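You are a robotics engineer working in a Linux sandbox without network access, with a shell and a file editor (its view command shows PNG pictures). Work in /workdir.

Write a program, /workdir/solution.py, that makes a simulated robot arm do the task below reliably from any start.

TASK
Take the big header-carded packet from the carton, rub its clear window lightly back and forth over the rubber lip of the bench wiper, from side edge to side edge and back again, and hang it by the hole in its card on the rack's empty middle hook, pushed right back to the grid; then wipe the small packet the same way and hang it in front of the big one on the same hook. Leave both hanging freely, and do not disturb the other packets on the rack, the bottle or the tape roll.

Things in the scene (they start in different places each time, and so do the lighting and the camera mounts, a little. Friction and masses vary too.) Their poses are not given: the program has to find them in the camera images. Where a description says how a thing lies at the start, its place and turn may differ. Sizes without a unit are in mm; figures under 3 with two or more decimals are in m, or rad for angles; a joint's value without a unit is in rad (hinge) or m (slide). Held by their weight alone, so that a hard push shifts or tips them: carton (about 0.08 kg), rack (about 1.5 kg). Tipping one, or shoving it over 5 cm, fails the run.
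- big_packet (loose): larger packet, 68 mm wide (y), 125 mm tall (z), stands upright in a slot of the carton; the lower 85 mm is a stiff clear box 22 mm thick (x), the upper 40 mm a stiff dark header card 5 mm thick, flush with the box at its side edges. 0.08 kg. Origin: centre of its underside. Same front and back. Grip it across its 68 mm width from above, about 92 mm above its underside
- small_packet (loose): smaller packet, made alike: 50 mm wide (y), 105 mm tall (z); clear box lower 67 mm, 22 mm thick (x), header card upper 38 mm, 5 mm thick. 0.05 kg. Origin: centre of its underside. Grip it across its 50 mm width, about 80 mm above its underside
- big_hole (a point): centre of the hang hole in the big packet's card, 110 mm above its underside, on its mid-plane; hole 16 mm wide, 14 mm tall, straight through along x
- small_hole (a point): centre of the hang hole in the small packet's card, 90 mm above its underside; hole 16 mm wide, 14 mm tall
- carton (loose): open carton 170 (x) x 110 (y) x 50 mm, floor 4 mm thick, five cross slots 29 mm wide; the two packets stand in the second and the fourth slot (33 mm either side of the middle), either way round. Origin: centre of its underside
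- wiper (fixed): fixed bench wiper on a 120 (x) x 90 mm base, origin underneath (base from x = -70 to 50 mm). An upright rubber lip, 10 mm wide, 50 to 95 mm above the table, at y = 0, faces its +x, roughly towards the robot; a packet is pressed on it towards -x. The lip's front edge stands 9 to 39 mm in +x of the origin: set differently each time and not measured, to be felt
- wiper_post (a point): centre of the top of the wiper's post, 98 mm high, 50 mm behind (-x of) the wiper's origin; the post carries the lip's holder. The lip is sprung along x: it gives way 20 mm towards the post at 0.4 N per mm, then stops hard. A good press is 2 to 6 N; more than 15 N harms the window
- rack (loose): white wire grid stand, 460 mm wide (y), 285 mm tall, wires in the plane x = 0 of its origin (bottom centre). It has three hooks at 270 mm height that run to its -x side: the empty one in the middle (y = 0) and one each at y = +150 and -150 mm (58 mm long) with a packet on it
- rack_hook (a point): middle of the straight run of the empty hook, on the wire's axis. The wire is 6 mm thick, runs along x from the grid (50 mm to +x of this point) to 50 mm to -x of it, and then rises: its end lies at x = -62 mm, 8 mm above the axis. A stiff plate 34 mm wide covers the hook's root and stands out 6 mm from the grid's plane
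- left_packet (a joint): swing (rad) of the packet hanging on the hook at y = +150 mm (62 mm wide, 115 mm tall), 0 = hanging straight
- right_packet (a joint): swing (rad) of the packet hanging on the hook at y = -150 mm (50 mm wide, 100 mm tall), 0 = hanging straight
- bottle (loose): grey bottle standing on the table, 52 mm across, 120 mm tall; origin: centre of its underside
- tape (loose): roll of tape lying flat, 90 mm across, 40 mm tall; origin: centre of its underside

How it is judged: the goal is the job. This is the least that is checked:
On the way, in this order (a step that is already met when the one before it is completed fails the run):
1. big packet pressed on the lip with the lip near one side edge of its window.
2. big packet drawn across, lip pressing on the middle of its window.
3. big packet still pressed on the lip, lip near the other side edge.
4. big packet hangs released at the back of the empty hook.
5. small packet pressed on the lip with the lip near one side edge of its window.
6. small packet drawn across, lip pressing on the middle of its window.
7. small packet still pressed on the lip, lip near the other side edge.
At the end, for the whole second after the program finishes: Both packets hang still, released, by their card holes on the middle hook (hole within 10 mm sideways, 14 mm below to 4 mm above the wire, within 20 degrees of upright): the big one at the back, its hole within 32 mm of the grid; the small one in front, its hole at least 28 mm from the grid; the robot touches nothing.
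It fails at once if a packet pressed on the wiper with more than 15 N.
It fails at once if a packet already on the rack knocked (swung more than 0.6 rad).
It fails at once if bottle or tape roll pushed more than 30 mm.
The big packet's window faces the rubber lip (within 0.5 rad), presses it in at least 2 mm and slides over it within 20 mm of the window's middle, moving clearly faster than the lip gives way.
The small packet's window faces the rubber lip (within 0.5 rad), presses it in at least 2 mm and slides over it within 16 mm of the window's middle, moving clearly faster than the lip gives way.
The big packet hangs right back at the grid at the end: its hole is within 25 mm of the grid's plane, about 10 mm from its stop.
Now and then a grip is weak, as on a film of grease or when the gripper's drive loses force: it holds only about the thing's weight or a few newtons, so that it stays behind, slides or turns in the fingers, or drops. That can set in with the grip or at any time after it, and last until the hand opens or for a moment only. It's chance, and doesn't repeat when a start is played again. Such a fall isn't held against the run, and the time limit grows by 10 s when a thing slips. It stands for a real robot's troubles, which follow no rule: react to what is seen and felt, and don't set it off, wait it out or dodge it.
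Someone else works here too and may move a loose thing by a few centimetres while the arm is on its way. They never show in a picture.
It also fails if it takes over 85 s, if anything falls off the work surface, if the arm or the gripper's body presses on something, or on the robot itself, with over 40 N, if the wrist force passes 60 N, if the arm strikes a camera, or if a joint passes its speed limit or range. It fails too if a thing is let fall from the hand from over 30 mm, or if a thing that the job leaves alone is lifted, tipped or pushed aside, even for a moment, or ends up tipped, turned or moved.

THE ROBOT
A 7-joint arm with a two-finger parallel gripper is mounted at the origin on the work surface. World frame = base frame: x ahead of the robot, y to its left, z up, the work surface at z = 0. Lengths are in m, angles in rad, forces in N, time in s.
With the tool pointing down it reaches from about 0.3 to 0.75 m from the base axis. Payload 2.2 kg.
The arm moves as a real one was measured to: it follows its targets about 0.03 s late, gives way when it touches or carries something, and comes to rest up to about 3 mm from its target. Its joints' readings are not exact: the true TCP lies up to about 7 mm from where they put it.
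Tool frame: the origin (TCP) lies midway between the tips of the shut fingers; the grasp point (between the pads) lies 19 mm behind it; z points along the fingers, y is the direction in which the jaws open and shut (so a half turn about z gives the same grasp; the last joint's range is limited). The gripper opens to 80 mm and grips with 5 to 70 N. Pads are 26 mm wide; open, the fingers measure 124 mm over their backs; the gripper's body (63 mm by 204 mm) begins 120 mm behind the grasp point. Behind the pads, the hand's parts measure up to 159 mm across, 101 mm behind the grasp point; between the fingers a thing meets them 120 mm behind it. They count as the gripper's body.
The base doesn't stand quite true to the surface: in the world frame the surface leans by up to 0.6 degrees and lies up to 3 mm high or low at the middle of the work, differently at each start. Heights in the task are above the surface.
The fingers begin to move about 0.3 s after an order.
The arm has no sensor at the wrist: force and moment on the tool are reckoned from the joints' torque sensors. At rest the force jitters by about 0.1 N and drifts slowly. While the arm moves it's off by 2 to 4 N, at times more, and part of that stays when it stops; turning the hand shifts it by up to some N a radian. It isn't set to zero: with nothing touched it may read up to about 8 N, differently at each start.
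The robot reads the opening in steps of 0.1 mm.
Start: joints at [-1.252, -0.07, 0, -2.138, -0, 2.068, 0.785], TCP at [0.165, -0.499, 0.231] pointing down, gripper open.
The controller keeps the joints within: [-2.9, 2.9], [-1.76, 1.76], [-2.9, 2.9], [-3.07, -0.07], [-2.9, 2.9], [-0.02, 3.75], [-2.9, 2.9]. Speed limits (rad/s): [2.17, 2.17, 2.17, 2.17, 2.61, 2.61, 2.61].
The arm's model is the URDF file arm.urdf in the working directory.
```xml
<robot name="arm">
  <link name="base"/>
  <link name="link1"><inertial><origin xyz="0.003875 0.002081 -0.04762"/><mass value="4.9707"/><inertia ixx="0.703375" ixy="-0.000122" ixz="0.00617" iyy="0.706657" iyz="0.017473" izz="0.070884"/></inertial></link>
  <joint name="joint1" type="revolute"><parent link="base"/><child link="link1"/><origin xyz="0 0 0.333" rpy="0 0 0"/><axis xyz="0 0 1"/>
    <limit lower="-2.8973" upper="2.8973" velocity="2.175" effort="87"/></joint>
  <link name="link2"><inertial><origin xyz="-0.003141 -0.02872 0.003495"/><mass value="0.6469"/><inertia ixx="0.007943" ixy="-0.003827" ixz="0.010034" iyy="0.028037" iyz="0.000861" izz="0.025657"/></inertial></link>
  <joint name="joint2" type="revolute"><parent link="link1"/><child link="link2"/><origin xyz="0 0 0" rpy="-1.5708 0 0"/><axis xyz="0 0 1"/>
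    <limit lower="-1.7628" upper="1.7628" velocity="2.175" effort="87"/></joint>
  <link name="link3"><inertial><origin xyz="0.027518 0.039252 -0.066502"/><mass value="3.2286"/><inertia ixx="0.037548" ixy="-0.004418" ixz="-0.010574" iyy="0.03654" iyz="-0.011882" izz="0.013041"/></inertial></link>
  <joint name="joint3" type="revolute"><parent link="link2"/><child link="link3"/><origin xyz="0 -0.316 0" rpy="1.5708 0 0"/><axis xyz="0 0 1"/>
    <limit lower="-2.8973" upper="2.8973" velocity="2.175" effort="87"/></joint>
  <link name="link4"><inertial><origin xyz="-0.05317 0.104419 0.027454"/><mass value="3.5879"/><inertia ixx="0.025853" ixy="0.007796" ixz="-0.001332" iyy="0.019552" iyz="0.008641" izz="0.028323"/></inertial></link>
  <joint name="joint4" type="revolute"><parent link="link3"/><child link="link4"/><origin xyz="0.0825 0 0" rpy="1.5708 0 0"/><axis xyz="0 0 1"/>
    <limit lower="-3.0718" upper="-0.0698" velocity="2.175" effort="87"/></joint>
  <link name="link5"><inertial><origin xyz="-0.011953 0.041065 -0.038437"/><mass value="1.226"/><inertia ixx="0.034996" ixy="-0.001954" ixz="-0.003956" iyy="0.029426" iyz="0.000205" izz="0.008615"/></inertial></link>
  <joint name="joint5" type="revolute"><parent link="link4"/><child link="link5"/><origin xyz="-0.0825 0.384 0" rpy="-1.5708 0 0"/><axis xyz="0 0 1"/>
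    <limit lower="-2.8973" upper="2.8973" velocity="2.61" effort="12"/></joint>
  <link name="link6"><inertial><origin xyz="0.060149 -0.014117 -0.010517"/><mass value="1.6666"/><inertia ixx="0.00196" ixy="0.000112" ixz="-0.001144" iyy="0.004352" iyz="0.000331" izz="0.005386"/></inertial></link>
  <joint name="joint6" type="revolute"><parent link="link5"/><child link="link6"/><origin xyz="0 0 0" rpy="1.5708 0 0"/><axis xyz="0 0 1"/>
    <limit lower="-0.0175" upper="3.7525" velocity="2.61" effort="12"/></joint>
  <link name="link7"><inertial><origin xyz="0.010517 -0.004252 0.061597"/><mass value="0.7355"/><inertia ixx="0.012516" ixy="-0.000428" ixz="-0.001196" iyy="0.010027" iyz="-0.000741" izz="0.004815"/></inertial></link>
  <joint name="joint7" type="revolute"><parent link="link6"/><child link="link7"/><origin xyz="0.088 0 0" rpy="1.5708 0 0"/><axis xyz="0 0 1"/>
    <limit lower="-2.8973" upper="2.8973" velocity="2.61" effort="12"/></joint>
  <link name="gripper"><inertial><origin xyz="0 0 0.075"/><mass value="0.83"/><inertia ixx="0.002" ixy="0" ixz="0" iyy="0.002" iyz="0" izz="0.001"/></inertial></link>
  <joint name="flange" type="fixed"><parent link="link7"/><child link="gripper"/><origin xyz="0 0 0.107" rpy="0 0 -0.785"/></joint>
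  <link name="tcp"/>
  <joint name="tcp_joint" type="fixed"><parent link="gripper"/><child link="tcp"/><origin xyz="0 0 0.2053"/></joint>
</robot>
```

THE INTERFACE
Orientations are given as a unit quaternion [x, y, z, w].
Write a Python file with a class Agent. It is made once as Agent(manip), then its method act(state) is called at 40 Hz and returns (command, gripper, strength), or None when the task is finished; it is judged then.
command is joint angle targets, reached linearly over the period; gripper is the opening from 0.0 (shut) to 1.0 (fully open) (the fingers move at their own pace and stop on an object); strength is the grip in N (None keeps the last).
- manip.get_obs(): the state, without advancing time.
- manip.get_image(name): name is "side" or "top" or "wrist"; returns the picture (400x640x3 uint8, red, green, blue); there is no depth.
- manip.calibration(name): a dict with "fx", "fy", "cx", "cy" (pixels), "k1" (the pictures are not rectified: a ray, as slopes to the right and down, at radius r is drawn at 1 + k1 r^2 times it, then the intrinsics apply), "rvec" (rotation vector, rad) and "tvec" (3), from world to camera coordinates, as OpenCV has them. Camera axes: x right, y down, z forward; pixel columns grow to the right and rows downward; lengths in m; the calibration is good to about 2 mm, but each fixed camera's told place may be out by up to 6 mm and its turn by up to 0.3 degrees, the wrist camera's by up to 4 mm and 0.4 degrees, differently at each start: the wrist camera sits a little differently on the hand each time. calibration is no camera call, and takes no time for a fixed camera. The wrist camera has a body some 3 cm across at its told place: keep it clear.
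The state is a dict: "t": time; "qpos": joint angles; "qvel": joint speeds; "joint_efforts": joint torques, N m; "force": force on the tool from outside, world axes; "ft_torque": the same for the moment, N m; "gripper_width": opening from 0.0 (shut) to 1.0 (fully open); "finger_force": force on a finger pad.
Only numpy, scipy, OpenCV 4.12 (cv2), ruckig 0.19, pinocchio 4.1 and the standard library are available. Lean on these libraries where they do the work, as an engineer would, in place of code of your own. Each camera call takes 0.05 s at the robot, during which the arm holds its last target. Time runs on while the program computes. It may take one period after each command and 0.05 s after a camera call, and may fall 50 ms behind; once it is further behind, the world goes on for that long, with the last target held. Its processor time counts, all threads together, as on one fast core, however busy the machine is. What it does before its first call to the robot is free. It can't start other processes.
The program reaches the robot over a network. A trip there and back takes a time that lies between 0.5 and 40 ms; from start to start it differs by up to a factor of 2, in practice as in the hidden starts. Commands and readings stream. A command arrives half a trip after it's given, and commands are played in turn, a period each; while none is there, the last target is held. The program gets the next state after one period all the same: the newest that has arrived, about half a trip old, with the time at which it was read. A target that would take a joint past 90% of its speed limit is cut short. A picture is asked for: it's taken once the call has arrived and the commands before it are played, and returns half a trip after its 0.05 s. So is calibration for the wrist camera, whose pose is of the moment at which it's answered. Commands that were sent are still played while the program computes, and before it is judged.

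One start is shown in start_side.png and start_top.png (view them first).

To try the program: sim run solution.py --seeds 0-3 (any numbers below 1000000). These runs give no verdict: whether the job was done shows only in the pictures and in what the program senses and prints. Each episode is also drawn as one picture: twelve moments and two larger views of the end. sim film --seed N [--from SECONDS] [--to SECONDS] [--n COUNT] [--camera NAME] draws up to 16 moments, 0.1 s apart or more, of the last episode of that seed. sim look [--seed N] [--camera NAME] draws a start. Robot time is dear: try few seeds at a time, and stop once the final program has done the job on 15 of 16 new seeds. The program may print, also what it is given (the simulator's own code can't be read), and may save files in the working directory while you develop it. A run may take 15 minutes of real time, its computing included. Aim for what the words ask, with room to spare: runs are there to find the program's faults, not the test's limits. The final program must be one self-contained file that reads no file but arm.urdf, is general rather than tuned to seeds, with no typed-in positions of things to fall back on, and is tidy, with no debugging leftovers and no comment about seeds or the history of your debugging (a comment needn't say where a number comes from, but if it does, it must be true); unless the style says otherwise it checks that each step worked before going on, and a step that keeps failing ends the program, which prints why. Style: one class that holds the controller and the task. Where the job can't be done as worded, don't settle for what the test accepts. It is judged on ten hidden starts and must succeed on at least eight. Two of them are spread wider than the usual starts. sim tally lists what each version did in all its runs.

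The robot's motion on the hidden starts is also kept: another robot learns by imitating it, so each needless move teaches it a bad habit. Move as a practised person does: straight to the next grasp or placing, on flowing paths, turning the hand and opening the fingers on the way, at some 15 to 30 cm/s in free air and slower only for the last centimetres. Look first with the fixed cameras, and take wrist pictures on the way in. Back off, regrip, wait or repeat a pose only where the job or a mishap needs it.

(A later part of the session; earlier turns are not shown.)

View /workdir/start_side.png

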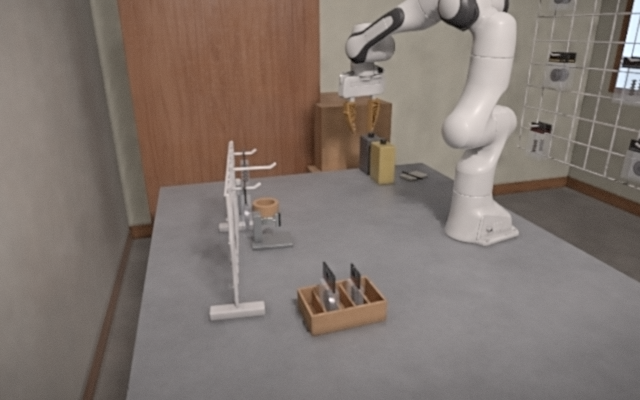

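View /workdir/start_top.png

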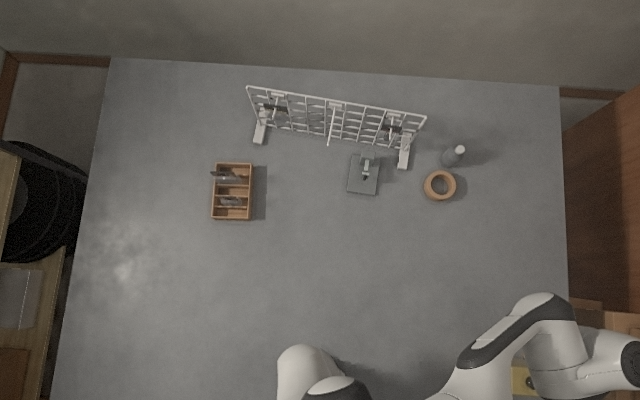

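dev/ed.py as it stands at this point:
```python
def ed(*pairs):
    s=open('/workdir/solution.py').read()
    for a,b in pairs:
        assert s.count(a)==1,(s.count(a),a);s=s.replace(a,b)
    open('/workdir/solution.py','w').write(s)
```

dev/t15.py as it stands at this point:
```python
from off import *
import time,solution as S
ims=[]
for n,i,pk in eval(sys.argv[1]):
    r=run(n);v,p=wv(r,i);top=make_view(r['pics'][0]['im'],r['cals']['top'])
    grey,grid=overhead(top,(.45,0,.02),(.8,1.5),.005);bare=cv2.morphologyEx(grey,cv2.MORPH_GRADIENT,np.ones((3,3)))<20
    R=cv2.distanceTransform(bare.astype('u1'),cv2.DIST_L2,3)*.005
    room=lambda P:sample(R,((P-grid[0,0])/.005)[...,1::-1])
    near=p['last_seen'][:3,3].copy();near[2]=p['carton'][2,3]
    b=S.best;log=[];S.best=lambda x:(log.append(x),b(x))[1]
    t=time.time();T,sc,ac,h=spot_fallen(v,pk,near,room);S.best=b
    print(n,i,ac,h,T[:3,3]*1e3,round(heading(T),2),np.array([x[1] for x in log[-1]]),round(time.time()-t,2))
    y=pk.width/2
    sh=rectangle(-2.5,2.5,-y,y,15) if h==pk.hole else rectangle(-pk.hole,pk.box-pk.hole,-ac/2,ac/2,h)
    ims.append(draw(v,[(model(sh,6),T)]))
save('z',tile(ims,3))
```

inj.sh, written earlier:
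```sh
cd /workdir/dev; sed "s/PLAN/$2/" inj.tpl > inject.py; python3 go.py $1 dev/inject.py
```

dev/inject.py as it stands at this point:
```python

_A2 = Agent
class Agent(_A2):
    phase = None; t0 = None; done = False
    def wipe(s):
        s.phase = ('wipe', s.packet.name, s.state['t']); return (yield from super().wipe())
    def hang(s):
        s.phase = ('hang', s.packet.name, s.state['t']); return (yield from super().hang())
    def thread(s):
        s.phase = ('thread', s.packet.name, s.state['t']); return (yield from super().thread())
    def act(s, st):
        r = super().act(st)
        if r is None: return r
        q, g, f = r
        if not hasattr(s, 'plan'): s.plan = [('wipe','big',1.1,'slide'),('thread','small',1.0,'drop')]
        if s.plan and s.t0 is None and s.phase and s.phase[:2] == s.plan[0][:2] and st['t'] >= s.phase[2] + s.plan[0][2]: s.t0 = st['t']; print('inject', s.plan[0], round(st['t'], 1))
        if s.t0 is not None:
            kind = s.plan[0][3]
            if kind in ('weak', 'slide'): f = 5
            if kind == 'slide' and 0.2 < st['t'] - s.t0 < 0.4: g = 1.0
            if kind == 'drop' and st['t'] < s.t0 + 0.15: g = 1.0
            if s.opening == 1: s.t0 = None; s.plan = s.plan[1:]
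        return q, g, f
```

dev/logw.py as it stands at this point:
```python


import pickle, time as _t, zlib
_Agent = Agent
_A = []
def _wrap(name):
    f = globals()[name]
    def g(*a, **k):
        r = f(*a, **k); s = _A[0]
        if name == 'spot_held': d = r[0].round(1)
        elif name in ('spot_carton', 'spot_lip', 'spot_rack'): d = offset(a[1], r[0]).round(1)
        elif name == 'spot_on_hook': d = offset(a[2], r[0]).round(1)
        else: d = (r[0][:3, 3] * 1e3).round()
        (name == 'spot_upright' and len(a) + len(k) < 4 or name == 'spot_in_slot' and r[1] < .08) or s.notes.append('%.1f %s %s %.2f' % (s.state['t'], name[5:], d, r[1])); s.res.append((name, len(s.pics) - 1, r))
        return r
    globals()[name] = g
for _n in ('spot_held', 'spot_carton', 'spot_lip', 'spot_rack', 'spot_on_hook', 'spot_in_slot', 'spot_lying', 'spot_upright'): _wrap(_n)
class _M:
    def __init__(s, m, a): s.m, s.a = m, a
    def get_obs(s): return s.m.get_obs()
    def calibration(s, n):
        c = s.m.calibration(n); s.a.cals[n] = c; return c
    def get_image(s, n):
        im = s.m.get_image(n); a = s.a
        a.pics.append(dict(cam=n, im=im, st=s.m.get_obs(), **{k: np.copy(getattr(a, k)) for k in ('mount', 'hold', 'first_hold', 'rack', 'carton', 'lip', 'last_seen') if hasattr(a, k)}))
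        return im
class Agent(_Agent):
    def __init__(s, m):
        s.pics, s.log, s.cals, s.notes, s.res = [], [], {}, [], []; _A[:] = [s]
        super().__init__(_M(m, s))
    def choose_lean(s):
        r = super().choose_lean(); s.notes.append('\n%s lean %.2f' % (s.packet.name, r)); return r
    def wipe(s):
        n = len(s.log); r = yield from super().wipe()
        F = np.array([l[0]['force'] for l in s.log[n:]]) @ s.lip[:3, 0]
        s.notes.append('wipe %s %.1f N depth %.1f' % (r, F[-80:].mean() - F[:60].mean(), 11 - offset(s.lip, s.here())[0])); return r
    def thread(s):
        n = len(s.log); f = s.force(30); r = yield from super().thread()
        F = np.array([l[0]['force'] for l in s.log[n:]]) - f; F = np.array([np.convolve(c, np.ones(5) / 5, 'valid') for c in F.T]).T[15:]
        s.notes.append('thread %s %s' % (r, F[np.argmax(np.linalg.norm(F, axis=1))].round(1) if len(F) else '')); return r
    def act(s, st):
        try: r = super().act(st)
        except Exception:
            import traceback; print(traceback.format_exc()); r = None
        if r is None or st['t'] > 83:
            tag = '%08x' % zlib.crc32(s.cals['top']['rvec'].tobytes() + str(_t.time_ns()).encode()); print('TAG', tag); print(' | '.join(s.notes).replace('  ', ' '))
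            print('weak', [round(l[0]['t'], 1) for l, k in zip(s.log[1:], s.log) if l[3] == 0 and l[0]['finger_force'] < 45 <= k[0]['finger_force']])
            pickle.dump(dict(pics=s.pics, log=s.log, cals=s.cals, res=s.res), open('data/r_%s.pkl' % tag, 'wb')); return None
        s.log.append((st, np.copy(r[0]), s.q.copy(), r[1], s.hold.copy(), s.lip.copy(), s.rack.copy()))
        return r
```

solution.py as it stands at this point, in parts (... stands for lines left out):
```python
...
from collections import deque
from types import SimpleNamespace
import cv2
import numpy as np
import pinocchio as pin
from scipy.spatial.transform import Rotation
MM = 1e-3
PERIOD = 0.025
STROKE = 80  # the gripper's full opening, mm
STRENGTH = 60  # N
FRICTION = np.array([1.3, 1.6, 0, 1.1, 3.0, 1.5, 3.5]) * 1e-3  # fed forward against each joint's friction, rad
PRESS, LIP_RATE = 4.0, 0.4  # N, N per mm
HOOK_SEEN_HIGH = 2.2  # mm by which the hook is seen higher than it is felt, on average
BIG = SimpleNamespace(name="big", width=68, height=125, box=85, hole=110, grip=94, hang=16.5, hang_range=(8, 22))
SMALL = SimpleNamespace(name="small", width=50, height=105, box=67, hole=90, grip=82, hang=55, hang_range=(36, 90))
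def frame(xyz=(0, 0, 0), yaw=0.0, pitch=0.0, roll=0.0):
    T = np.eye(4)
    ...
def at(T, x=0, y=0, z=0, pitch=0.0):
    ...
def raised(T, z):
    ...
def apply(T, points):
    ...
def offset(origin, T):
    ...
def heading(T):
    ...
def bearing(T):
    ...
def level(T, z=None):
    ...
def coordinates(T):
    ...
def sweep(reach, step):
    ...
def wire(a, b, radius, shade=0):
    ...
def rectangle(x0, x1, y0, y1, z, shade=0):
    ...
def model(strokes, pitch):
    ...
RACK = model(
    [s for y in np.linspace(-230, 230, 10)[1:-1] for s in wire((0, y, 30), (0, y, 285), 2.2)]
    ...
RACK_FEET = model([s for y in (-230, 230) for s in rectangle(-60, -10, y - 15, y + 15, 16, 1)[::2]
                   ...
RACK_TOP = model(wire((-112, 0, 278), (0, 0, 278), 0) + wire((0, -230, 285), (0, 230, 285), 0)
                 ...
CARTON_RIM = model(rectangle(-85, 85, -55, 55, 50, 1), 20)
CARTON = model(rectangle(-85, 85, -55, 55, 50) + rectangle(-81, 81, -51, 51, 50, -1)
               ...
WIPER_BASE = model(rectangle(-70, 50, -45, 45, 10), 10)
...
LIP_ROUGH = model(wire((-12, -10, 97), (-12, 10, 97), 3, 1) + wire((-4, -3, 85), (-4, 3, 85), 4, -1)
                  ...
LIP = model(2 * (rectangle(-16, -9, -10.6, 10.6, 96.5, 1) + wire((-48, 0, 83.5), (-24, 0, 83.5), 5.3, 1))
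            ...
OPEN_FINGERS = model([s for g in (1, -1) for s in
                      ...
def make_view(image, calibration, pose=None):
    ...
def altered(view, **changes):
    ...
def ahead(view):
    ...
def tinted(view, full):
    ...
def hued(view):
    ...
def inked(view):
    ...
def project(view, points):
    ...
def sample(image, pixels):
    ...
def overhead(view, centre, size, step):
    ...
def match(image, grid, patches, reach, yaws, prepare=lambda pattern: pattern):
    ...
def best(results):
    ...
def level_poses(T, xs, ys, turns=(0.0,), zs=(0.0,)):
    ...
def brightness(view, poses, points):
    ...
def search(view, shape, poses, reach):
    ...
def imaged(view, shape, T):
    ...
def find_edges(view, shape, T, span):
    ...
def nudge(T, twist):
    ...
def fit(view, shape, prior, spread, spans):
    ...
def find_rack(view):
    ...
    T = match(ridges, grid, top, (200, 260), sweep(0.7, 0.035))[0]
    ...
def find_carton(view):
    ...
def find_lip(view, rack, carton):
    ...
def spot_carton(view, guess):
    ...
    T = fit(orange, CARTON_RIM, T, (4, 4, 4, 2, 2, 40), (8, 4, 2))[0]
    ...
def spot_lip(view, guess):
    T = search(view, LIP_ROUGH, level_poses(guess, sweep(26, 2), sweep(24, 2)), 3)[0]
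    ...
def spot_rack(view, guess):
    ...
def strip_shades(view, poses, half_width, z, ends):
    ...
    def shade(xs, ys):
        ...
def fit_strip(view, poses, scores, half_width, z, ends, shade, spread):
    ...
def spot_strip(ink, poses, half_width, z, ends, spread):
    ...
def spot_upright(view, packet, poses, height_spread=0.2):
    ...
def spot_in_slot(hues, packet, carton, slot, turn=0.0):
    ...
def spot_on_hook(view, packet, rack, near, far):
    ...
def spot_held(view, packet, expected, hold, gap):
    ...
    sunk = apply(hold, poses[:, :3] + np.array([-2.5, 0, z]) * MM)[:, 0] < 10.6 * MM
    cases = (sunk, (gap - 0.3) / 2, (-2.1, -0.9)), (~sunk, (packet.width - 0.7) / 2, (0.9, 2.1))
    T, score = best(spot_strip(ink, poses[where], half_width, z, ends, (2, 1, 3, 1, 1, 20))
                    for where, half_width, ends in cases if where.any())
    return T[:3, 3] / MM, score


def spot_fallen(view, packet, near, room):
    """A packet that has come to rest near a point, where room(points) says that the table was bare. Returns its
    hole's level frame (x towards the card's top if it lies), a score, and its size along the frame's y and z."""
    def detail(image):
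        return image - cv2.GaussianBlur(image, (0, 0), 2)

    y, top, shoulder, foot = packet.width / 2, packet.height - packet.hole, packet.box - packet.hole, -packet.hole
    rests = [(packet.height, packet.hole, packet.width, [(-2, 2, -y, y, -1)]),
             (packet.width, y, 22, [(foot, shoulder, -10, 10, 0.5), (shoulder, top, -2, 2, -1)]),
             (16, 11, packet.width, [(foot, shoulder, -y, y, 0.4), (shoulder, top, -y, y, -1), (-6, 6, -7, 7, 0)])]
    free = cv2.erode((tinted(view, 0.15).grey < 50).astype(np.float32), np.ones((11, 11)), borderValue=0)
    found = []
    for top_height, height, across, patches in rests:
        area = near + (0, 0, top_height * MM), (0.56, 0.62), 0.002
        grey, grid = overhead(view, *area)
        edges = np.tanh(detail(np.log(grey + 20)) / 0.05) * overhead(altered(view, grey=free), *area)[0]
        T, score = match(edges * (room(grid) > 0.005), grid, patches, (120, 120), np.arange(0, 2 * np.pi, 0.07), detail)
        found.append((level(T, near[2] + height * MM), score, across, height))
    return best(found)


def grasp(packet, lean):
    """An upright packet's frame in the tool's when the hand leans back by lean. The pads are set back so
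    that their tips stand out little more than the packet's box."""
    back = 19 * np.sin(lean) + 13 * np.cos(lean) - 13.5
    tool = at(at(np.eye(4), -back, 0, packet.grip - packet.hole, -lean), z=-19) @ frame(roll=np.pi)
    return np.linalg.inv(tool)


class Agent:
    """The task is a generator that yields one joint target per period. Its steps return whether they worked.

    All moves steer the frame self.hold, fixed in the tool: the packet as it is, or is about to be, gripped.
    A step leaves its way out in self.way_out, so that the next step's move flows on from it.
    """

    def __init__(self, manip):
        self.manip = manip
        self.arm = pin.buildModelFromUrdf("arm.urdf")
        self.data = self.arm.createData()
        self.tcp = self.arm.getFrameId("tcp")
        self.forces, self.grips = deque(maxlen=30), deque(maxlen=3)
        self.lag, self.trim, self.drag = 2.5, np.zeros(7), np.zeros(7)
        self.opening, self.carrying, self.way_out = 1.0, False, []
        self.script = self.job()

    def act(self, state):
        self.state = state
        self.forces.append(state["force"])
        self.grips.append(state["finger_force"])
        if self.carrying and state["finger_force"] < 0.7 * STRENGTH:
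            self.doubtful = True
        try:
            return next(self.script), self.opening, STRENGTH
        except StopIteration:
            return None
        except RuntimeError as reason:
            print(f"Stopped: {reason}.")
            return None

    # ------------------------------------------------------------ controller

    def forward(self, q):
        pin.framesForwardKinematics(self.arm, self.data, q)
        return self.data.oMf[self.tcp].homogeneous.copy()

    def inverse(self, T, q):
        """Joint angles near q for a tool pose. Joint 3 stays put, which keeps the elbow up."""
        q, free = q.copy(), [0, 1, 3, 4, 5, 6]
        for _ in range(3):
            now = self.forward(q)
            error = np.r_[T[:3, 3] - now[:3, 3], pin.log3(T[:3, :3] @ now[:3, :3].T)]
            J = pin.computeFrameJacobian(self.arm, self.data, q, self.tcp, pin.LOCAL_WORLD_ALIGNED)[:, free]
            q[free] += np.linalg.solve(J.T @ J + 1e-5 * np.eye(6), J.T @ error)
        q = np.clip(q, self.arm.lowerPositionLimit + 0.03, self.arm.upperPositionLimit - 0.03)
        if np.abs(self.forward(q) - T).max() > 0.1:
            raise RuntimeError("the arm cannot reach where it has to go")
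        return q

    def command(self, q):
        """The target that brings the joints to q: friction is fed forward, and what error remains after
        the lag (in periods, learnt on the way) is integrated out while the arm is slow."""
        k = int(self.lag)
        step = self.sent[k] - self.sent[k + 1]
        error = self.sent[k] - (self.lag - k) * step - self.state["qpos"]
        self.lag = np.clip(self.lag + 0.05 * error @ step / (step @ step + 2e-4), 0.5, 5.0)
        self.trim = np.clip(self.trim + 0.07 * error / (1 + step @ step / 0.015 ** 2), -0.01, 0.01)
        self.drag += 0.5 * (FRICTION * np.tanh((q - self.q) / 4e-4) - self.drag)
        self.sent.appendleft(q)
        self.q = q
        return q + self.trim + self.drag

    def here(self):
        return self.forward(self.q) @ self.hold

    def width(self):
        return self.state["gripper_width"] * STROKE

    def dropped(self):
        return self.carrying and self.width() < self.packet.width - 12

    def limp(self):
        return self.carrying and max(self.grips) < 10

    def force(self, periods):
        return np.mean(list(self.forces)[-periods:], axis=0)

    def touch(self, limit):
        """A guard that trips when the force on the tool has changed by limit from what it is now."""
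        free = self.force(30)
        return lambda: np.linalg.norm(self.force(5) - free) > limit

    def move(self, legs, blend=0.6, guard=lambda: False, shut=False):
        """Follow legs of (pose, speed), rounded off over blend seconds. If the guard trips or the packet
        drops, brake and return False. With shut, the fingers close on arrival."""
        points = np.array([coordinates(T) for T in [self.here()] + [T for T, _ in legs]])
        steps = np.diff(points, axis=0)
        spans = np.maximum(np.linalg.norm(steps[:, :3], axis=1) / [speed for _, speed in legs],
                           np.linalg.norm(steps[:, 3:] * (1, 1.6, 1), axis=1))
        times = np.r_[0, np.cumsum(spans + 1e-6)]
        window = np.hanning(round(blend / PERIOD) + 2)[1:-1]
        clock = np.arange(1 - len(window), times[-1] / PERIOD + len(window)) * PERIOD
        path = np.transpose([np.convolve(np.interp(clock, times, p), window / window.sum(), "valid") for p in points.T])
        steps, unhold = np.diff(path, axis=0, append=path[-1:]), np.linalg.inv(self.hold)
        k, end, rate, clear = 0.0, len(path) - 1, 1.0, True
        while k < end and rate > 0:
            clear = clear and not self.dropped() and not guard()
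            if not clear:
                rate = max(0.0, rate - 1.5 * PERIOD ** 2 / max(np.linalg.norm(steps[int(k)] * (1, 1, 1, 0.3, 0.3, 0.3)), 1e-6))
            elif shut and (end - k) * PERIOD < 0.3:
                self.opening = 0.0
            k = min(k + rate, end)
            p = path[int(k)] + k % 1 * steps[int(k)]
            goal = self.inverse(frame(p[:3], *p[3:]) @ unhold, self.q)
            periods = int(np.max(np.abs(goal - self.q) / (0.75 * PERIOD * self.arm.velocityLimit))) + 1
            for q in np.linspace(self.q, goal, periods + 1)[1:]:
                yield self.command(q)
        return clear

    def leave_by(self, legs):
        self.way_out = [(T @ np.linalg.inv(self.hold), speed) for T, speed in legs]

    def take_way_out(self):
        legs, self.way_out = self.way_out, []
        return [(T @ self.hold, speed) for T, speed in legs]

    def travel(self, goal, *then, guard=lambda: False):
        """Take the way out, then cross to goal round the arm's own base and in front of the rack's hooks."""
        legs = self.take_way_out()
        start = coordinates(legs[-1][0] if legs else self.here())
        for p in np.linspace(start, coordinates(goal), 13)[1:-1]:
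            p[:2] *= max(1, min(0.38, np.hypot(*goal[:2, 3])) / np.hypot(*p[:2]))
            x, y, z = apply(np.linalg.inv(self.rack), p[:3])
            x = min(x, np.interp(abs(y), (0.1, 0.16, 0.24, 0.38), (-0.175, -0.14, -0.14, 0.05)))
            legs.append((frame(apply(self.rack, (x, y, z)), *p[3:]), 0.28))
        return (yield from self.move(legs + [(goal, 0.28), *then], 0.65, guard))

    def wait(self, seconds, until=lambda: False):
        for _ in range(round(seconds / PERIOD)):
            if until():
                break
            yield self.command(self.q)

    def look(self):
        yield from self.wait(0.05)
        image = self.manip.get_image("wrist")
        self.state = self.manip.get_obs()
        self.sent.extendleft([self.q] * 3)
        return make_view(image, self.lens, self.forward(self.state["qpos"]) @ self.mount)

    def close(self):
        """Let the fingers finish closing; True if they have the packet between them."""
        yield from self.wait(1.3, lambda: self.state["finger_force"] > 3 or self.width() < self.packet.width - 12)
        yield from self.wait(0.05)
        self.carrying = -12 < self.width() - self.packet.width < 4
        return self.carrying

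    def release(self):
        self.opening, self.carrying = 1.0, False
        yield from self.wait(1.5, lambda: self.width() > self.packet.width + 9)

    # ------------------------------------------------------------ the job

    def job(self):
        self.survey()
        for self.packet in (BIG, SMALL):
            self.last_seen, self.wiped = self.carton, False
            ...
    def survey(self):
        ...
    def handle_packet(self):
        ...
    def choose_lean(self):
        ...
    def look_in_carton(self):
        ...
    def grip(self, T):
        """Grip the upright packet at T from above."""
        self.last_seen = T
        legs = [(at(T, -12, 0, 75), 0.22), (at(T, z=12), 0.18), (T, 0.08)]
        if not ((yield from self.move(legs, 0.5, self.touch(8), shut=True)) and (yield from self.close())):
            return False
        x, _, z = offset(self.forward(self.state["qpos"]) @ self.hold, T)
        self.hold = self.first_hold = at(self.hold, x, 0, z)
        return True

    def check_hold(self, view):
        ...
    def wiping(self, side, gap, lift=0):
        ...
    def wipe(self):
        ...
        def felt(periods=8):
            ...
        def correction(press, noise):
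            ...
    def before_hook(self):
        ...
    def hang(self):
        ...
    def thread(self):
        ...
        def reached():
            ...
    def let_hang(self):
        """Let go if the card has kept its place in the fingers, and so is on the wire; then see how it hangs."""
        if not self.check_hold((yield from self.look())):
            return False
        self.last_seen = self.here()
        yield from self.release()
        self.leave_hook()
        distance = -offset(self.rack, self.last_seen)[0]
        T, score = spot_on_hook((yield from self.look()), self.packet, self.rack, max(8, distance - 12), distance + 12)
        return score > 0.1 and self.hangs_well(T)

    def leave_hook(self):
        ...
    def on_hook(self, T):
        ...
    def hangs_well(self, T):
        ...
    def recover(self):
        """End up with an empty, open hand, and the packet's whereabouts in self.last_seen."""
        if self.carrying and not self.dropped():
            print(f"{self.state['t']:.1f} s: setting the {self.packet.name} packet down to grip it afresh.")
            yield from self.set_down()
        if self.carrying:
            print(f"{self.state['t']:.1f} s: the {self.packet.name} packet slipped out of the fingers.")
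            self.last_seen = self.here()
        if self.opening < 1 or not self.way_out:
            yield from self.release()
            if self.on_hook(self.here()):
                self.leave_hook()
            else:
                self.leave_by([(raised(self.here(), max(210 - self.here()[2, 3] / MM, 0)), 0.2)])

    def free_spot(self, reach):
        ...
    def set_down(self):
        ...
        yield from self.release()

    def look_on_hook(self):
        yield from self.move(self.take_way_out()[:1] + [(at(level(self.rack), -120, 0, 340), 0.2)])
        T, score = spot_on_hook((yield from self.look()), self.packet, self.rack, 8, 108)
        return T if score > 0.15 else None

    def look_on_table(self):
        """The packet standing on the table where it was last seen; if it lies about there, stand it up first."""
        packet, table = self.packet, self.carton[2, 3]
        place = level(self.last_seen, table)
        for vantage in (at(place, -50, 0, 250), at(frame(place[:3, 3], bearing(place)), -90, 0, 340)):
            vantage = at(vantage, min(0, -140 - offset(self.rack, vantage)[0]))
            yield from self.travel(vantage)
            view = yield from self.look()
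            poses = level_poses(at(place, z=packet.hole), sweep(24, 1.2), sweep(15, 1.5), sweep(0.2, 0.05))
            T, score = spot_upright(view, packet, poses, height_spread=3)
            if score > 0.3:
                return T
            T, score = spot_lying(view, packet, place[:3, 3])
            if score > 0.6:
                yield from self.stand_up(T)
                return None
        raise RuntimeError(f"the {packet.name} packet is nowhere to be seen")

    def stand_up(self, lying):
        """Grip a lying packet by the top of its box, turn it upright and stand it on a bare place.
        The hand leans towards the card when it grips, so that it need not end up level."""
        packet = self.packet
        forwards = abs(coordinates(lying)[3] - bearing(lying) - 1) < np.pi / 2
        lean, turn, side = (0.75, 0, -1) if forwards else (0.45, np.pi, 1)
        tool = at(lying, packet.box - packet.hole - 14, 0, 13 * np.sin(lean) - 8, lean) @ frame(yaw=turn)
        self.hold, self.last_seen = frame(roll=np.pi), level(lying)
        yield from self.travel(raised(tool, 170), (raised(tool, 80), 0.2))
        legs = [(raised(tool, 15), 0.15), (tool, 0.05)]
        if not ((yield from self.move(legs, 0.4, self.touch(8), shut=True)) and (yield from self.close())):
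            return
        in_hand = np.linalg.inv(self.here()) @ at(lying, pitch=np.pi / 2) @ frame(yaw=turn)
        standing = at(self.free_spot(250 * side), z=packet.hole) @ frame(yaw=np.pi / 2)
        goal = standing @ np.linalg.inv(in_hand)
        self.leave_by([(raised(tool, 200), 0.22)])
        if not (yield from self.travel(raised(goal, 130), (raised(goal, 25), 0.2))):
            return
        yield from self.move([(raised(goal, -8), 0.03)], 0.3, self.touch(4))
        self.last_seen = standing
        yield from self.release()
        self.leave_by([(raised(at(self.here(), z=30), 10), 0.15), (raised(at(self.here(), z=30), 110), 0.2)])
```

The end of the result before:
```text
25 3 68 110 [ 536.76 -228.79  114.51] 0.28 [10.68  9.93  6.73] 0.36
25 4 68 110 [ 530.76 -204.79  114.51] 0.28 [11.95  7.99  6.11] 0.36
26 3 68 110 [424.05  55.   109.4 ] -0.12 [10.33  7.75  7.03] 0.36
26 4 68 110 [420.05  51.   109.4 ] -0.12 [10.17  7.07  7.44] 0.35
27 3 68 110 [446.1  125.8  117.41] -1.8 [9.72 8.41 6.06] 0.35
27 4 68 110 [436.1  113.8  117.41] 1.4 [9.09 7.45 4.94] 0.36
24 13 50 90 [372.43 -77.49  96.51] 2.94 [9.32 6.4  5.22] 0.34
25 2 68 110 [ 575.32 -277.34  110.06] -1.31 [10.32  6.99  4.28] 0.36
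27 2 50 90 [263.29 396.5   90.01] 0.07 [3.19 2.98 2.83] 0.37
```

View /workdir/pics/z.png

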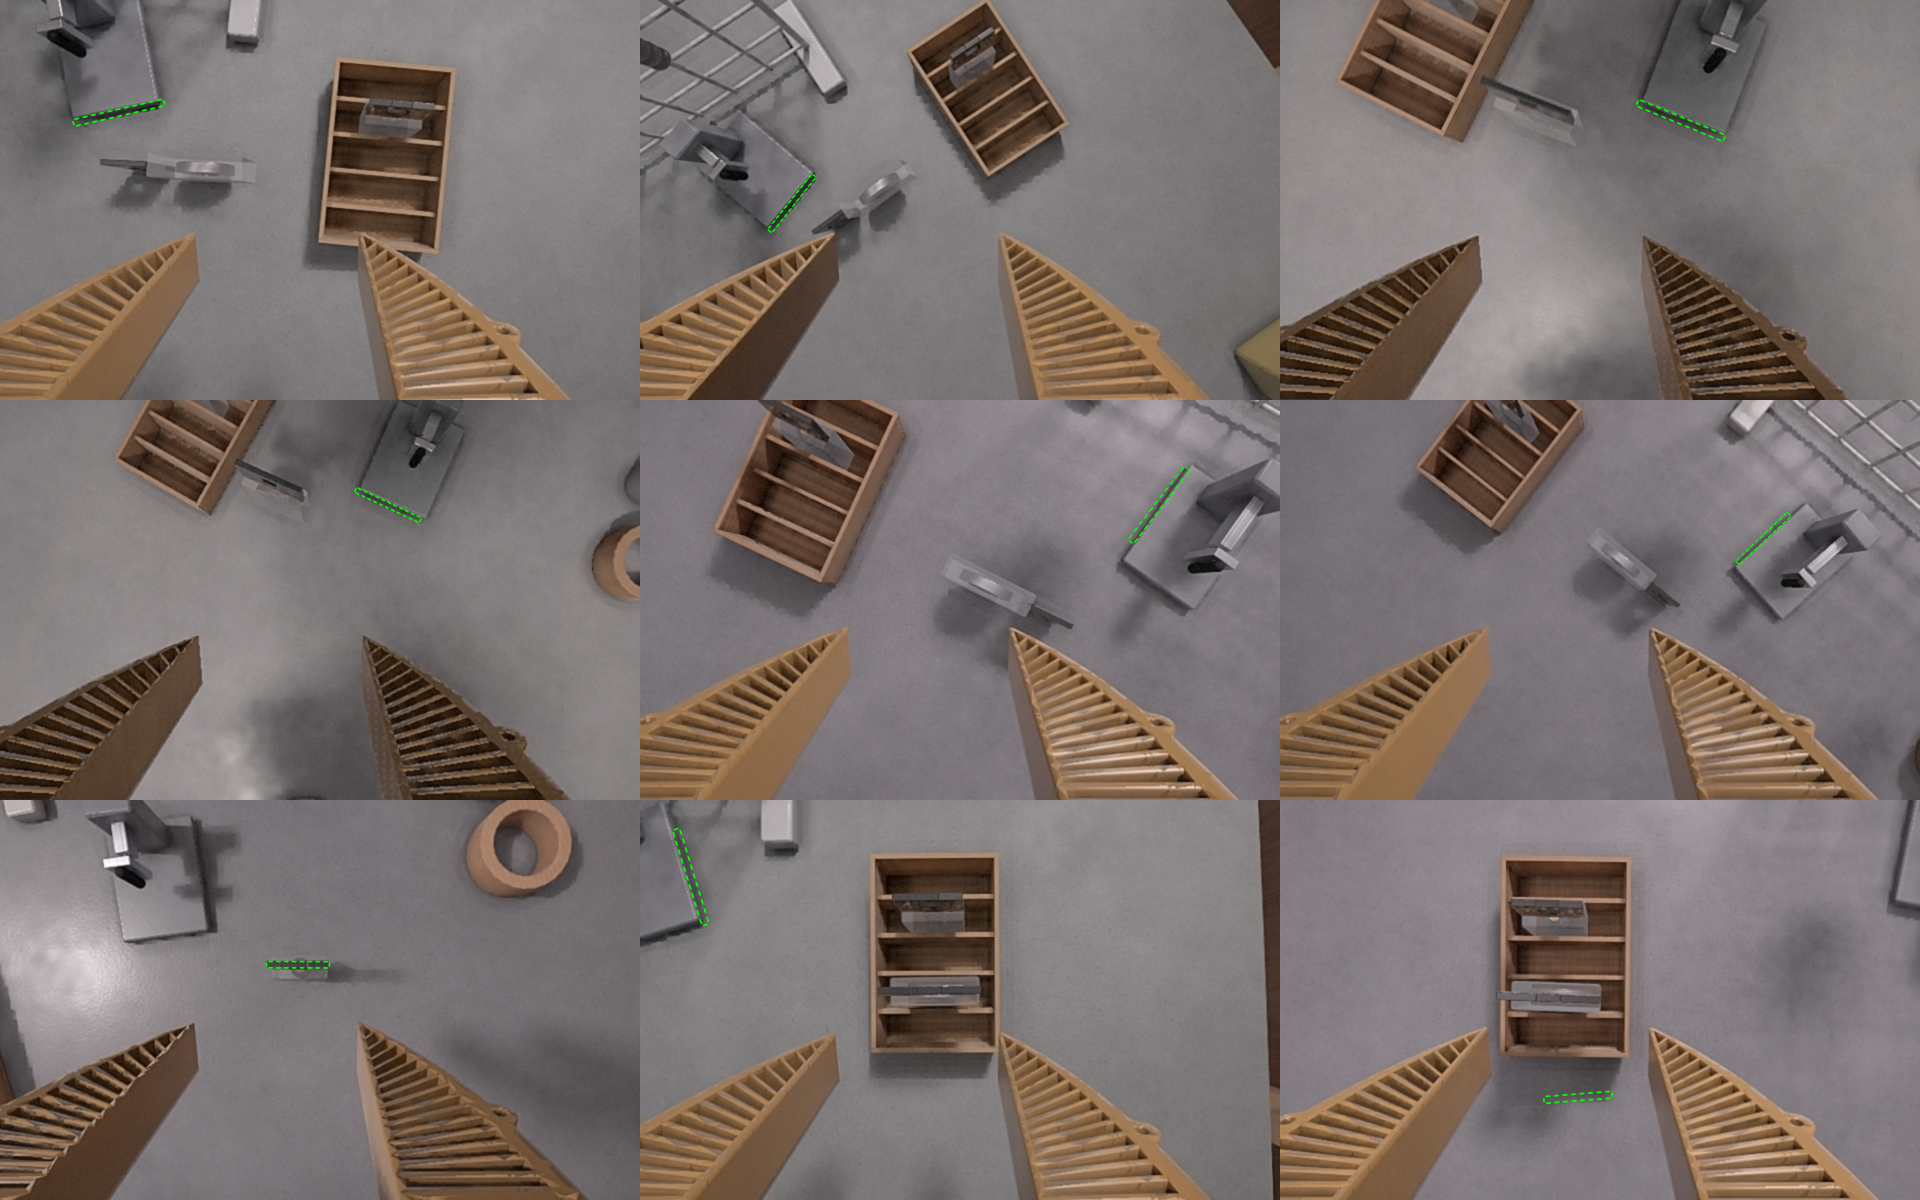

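```bash
cd /workdir/dev; cat > e8.py <<'E'
from ed import ed
ed(('''def spot_fallen(view, packet, near, room):
    """A packet that has come to rest near a point, where room(points) says that the table was bare. Returns its
    hole's level frame (x towards the card's top if it lies), a score, and its size along the frame's y and z."""''',
'''def spot_fallen(view, packet, near, lip, rack):
    """A packet at rest on the table near a point: upright, on its side or on its face. Returns its hole's level
    frame (x towards the card's top if it lies), a score, its size along that frame's y and the hole's height."""'''),
('''    free = cv2.erode((tinted(view, 0.15).grey < 50).astype(np.float32), np.ones((11, 11)), borderValue=0)
''','''    free = (tinted(view, 0.15).grey < 50).astype(np.float32)
    for T, outline in ((lip, rectangle(-110, 42, -47, 47, 0) + rectangle(-105, 0, -22, 22, 100)),
                       (rack, rectangle(-65, 65, -250, 250, 0) + rectangle(-5, 65, -250, 250, 200))):
        cv2.fillConvexPoly(free, cv2.convexHull(project(view, apply(T, model(outline, 20).at)).astype(np.int32)), 0)
    free = cv2.erode(free, np.ones((9, 9)), borderValue=0)
'''),
('edges * (room(grid) > 0.005)','edges'))
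E
python3 e8.py; sed -i "s/near,room)/near,p['lip'],p['rack'])/" t15.py; python3 t15.py "[(n,i,BIG) for n in (25,26,27) for i in (3,4)]+[(24,13,SMALL),(25,2,BIG),(27,2,SMALL)]"
```

View /workdir/pics/z.png

```text
25 3 22 34.0 [ 502.76 -200.79   38.51] 1.54 [7.21 9.93 6.34] 0.33
25 4 68 110 [ 420.76 -408.79  114.51] 0.0 [6.6  6.48 5.69] 0.33
26 3 68 110 [410.05 163.   109.4 ] -0.12 [8.16 6.44 6.72] 0.35
26 4 68 110 [412.05 169.   109.4 ] -0.12 [8.76 7.05 5.81] 0.37
27 3 22 34.0 [340.1  147.8   41.41] -1.66 [7.02 8.42 6.02] 0.35
27 4 22 34.0 [340.1  145.8   41.41] -1.66 [5.76 7.45 4.94] 0.33
24 13 50 90 [372.43 -77.49  96.51] 2.94 [9.61 6.52 4.87] 0.35
25 2 68 110 [ 491.32 -447.34  110.06] 0.0 [8.51 7.16 6.09] 0.35
27 2 50 90 [335.29 410.5   90.01] -0.05 [9.24 7.82 5.21] 0.35
```

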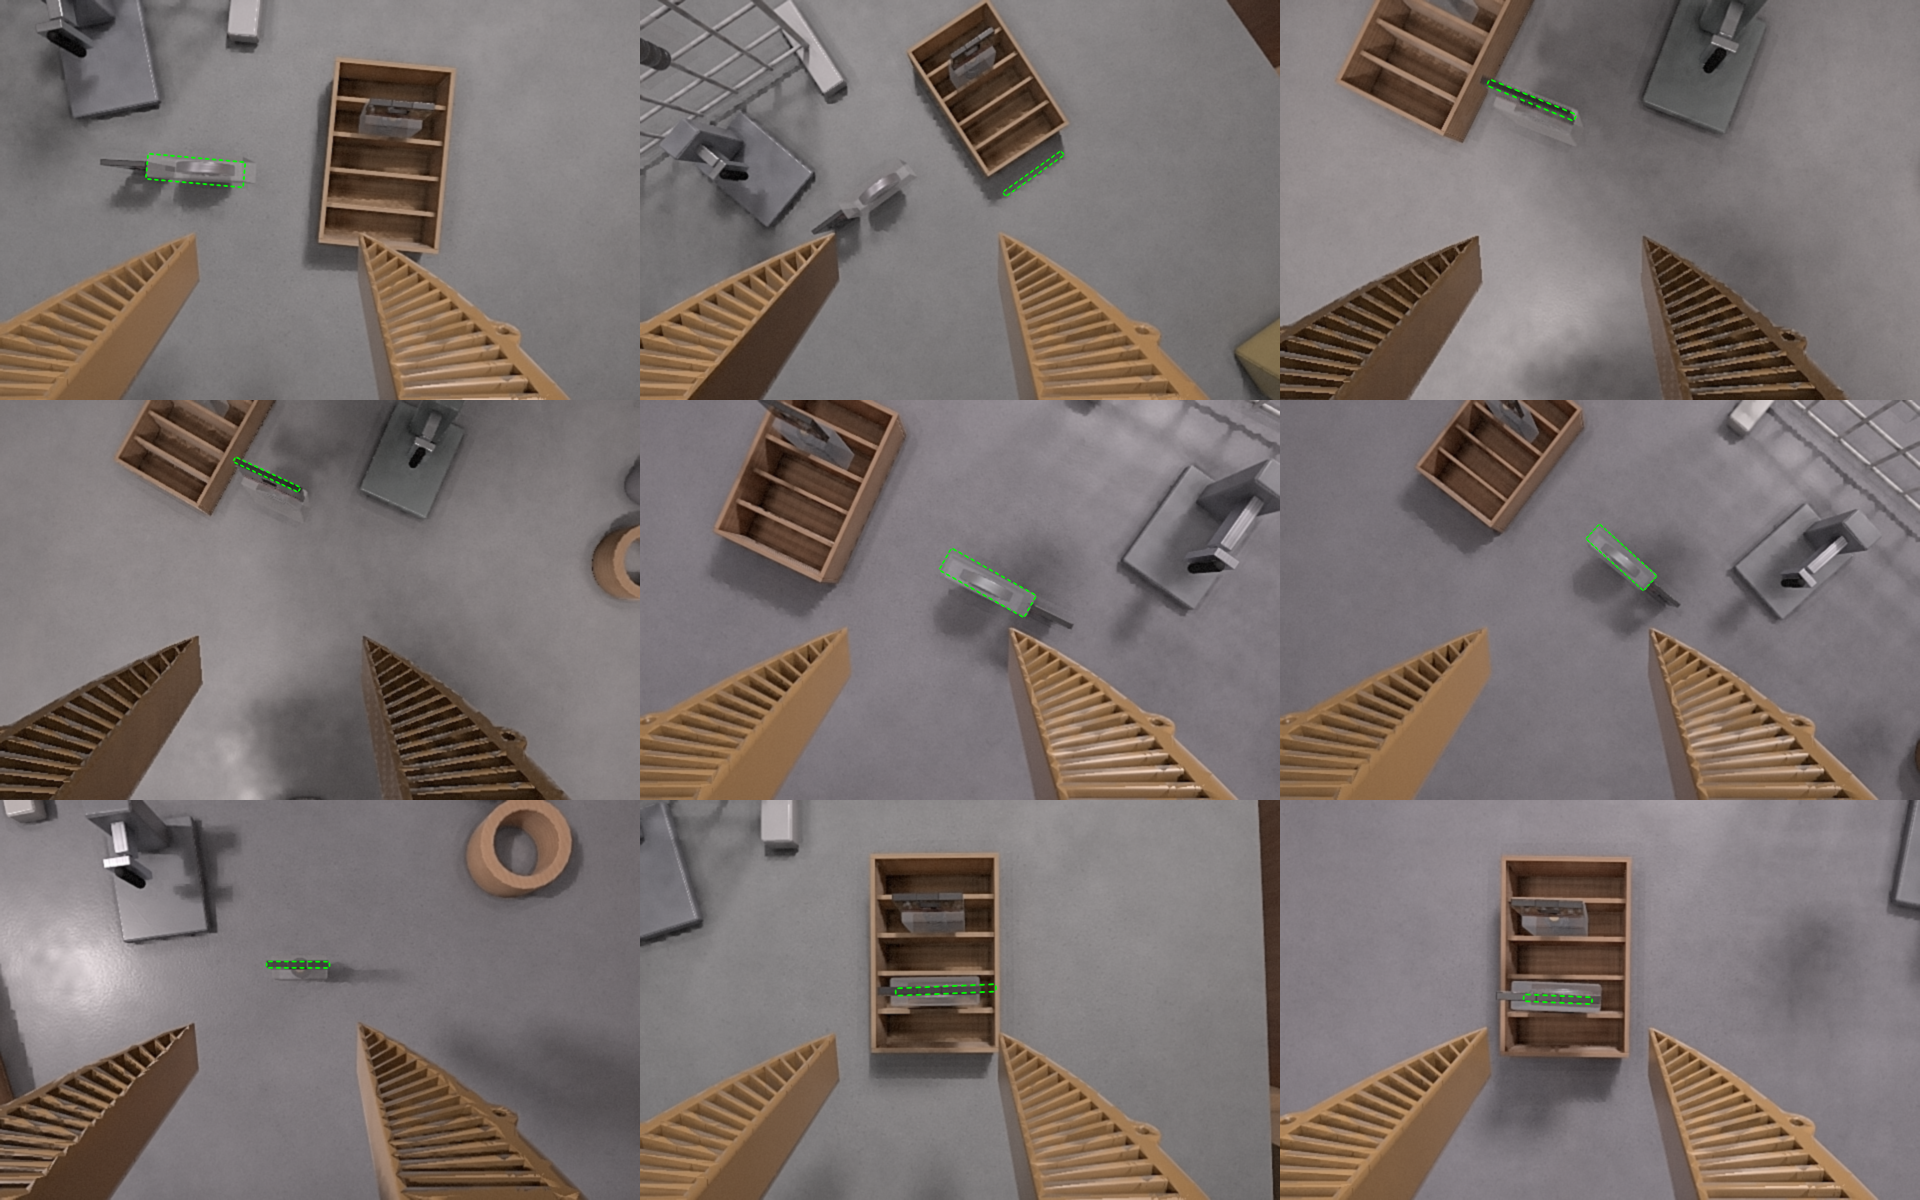

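```bash
cd /workdir/dev; cat > e9.py <<'E'
from ed import ed
s=open('/workdir/solution.py').read()
ed(('def spot_fallen(view, packet, near, lip, rack):','def spot_fallen(view, packet, near, carton, lip, rack):'),
('''    for T, outline in ((lip, rectangle(-110, 42, -47, 47, 0) + rectangle(-105, 0, -22, 22, 100)),
''','''    for T, outline in ((carton, rectangle(-85, 85, -55, 55, 0) + rectangle(-85, 85, -55, 55, 50)),
                       (lip, rectangle(-110, 42, -47, 47, 0) + rectangle(-105, 0, -22, 22, 100)),
'''),
('''        found.append((level(T, near[2] + height * MM), score, across, height))
''','''        T = level(T, near[2] + height * MM)
        if height == packet.hole:
            T = T @ frame(yaw=np.pi * (np.cos(heading(T) - bearing(T) - 0.3) < 0))
            T, sharpness = spot_upright(view, packet, level_poses(T, sweep(4, 1), sweep(12, 1), sweep(0.09, 0.03)), 2)
            score *= sharpness > 0.15
        found.append((T, score, across, height))
'''),
('''        if self.carrying and state["finger_force"] < 0.7 * STRENGTH:
            self.doubtful = True
''','''        if self.carrying:
            self.doubtful |= state["finger_force"] < 0.7 * STRENGTH
            if state["finger_force"] > 1:
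                self.last_held = state["qpos"]
'''),
('self.carrying and self.width() < self.packet.width - 12','self.carrying and self.width() < self.span - 12'),
(s[s.index('    def close(self'):s.index('    # ------------------------------------------------------------ the job')],'''    def close(self, span):
        """Let the fingers finish closing; True if they have something about span mm wide between them."""
        yield from self.wait(1.3, lambda: self.state["finger_force"] > 3 or self.width() < span - 12)
        yield from self.wait(0.05)
        self.span, self.carrying, self.last_held = span, -12 < self.width() - span < 4, self.q
        return self.carrying

    def release(self):
        self.opening, self.carrying = 1.0, False
        yield from self.wait(1.5, lambda: self.width() > self.packet.width + 9)

'''),
('''self.touch(8), shut=True)) and (yield from self.close())):
            return False''','''self.touch(8), shut=True))
                and (yield from self.close(self.packet.width))):
            return False'''),
('''            self.last_seen = self.here()
        if self.opening''','''            self.last_seen = self.forward(self.last_held) @ self.hold
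        if self.opening'''),
(s[s.index('    def look_on_table(self'):],'''    def look_on_table(self):
        """The packet standing on the table near where it was last seen; if it lies there, stand it up first."""
        place = level(self.last_seen, self.carton[2, 3])
        for vantage in (at(place, -50, 0, 260), at(frame(place[:3, 3], bearing(place) + 0.6), -100, 0, 330)):
            yield from self.travel(at(vantage, min(0, -140 - offset(self.rack, vantage)[0])))
            view = yield from self.look()
            T, score, across, height = spot_fallen(view, self.packet, place[:3, 3], self.carton, self.lip, self.rack)
            if score > 7 and height == self.packet.hole:
                return T
            if score > 7:
                return (yield from self.stand_up(T, across, height))
        raise RuntimeError(f"the {self.packet.name} packet is nowhere to be seen")

    def stand_up(self, lying, across, height):
        """Grip a lying packet by the top of its box, turn it upright and stand it on a bare place.
        The hand leans towards the card when it grips, so that it need not end up level."""
        packet = self.packet
        forwards = abs(coordinates(lying)[3] - bearing(lying) - 1) < np.pi / 2
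        lean, turn, side = (0.75, 0, -1) if forwards else (0.45, np.pi, 1)
        tips = max(13 * np.sin(lean) + 3, 2 * height - 24)
        tool = at(lying, packet.box - packet.hole - 18, 0, tips - height, lean) @ frame(yaw=turn)
        self.hold, self.last_seen = frame(roll=np.pi), level(lying)
        yield from self.travel(raised(tool, 160), (raised(tool, 80), 0.2))
        legs = [(raised(tool, 15), 0.15), (tool, 0.05)]
        if not ((yield from self.move(legs, 0.4, self.touch(8), shut=True)) and (yield from self.close(across))):
            return
        in_hand = np.linalg.inv(self.here()) @ at(lying, pitch=np.pi / 2) @ frame(yaw=turn)
        standing = at(self.free_spot(250 * side), z=packet.hole) @ frame(yaw=np.pi / 2)
        goal = standing @ np.linalg.inv(in_hand)
        self.leave_by([(raised(tool, 180), 0.22)])
        if not (yield from self.travel(raised(goal, 130), (raised(goal, 25), 0.2))):
            return
        yield from self.move([(raised(goal, -8), 0.03)], 0.3, self.touch(4))
        self.last_seen = standing @ frame(yaw=-np.pi / 2 * (across < packet.width))
        yield from self.release()
        clear = at(self.here(), z=30)
        self.leave_by([(raised(clear, 10), 0.15), (raised(clear, 110), 0.2)])
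'''))
E
python3 e9.py; sed -i "s/near,p\['lip'\]/near,p['carton'],p['lip']/" t15.py; python3 t15.py "[(n,i,BIG) for n in (25,26,27) for i in (3,4)]+[(24,13,SMALL),(25,2,BIG),(27,2,SMALL)]"; sed -i "s/'spot_lying'/'spot_fallen'/" logw.py; bash inj.sh 26-27 "[('wipe','big',1.1,'slide'),('thread','small',1.0,'drop')]"
```

```text
25 3 22 34.0 [ 502.76 -200.79   38.51] 1.54 [0.   9.93 6.34] 0.38
25 4 22 34.0 [ 484.76 -274.79   38.51] -1.59 [0.   6.48 5.69] 0.38
26 3 68 110 [410.88 167.49 110.35] -0.11 [7.95 6.18 6.72] 0.37
26 4 68 110 [411.24 166.68 109.87] -0.1 [8.78 6.95 5.81] 0.36
27 3 22 34.0 [340.1  147.8   41.41] -1.66 [0.   8.42 6.02] 0.38
27 4 22 34.0 [340.1  145.8   41.41] -1.66 [0.   7.45 4.94] 0.37
24 13 50 90 [373.23 -76.9   95.88] -0.2 [9.61 6.52 4.87] 0.37
25 2 68 11 [ 435.32 -445.34   11.06] -0.05 [0.   4.73 5.9 ] 0.36
27 2 50 90 [289.76 396.48  89.71] -0.03 [4.27 3.6  3.4 ] 0.35
seed 26: ran (84.43 s, 1.8 s of it while the program computed)
  peaks (forces smoothed over 0.04 s; joint_speed as a share of its limit): {'wrist_N': 8.47, 'joint_speed': 0.72}
  printed:
    inject ('wipe', 'big', 1.1, 'slide') 6.7
    7.0 s: setting the big packet down to grip it afresh.
    7.9 s: the big packet slipped out of the fingers.
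    inject ('thread', 'small', 1.0, 'drop') 36.3
    39.2 s: setting the small packet down to grip it afresh.
    
    big lean 0.26 | 4.0 carton [10.8 4.5 -0.5] 0.77 | 4.0 in_slot [431. 280. 93.] 0.76 | 4.0 in_slot [501. 295. 93.] 0.73 | 4.0 in_slot [433. 289. 113.] 1.23 | 4.0 in_slot [433. 289. 113.] 1.23 | wipe False 0.0 N depth -58.4 | 
    big lean 0.26 | 10.1 upright [403. 139. 109.] 1.98 | 10.1 fallen [403. 139. 109.] 12.09 | 14.0 lip [-9.8 -0.5 0.7] 0.85 | 14.0 held [0.3 0.4 0.9] 1.73 | wipe True 3.4 N depth 11.0 | 19.6 rack [10.5 -6.5 -0.5] 0.76 | 19.6 held [0.4 0.2 1.6] 1.77 | thread True [ 1.2 -1.3 0.5] | 22.3 held [0.3 0.3 1.4] 1.98 | 22.9 on_hook [-1.680e+01 1.000e-01 2.638e+02] 1.69 | 
    small lean 0.26 | 25.9 carton [ 0.4 -0.6 -0.6] 0.77 | 25.9 in_slot [502. 294. 93.] 1.13 | 30.1 lip [-0.  0.4 0.8] 0.87 | 30.1 held [-0.1 0.5 -0.1] 1.90 | wipe True 3.5 N depth 11.0 | 35.3 rack [-0.2 -0.1 -0.5] 0.68 | 35.3 held [-0.1 0.5 -0.1] 1.70 | thread False [-1.8 0.5 5.9] | 39.2 rack [4. 0.4 0. ] 0.69 | 39.2 held [-10.8  0.3 -5.5] 1.95 | 41.0 held [-11.  0.4 -6.2] 1.90 | 
    small lean 0.26 | 44.5 upright [ 386. -118.  89.] 1.52 | 44.5 fallen [ 394. -101.  24.] 9.81 | 
    small lean 0.26 | 59.9 upright [ 352. -161.  89.] 0.09 | 59.9 fallen [ 326. -204.  24.] 9.59 | 
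    small lean 0.26 | 75.4 upright [ 313. -263.  89.] 1.01 | 75.4 fallen [ 313. -263.  89.] 9.46 | 79.9 rack [2.9 0.5 0.3] 0.70 | 79.9 held [-0.2 0.6 1. ] 2.21 | thread True [-1.  0.2 -1.2] | 82.2 held [-0.2 0.6 1. ] 2.26 | 82.8 on_hook [-5.510e+01 1.000e-01 2.638e+02] 1.70
    weak [6.7, 36.6]
seed 27: stopped at 43.38 s: the arm or the gripper's body pressed on something with over 40 N (gripper body/arm wrist3 on rack_c19) (43.38 s, 1.18 s of it while the program computed)
  peaks (forces smoothed over 0.04 s; joint_speed as a share of its limit): {'wrist_N': 41.37, 'joint_speed': 0.74}; upsets: ['rack was moved 32 mm at 32.0 s']
  printed:
    inject ('wipe', 'big', 1.1, 'slide') 7.1
    7.4 s: setting the big packet down to grip it afresh.
    8.4 s: the big packet slipped out of the fingers.
    34.4 s: setting the big packet down to grip it afresh.
seed 26 drawn, picture: /workdir/pics/film_90_26.png
seed 27 drawn, picture: /workdir/pics/film_90_27.png
2 run
```

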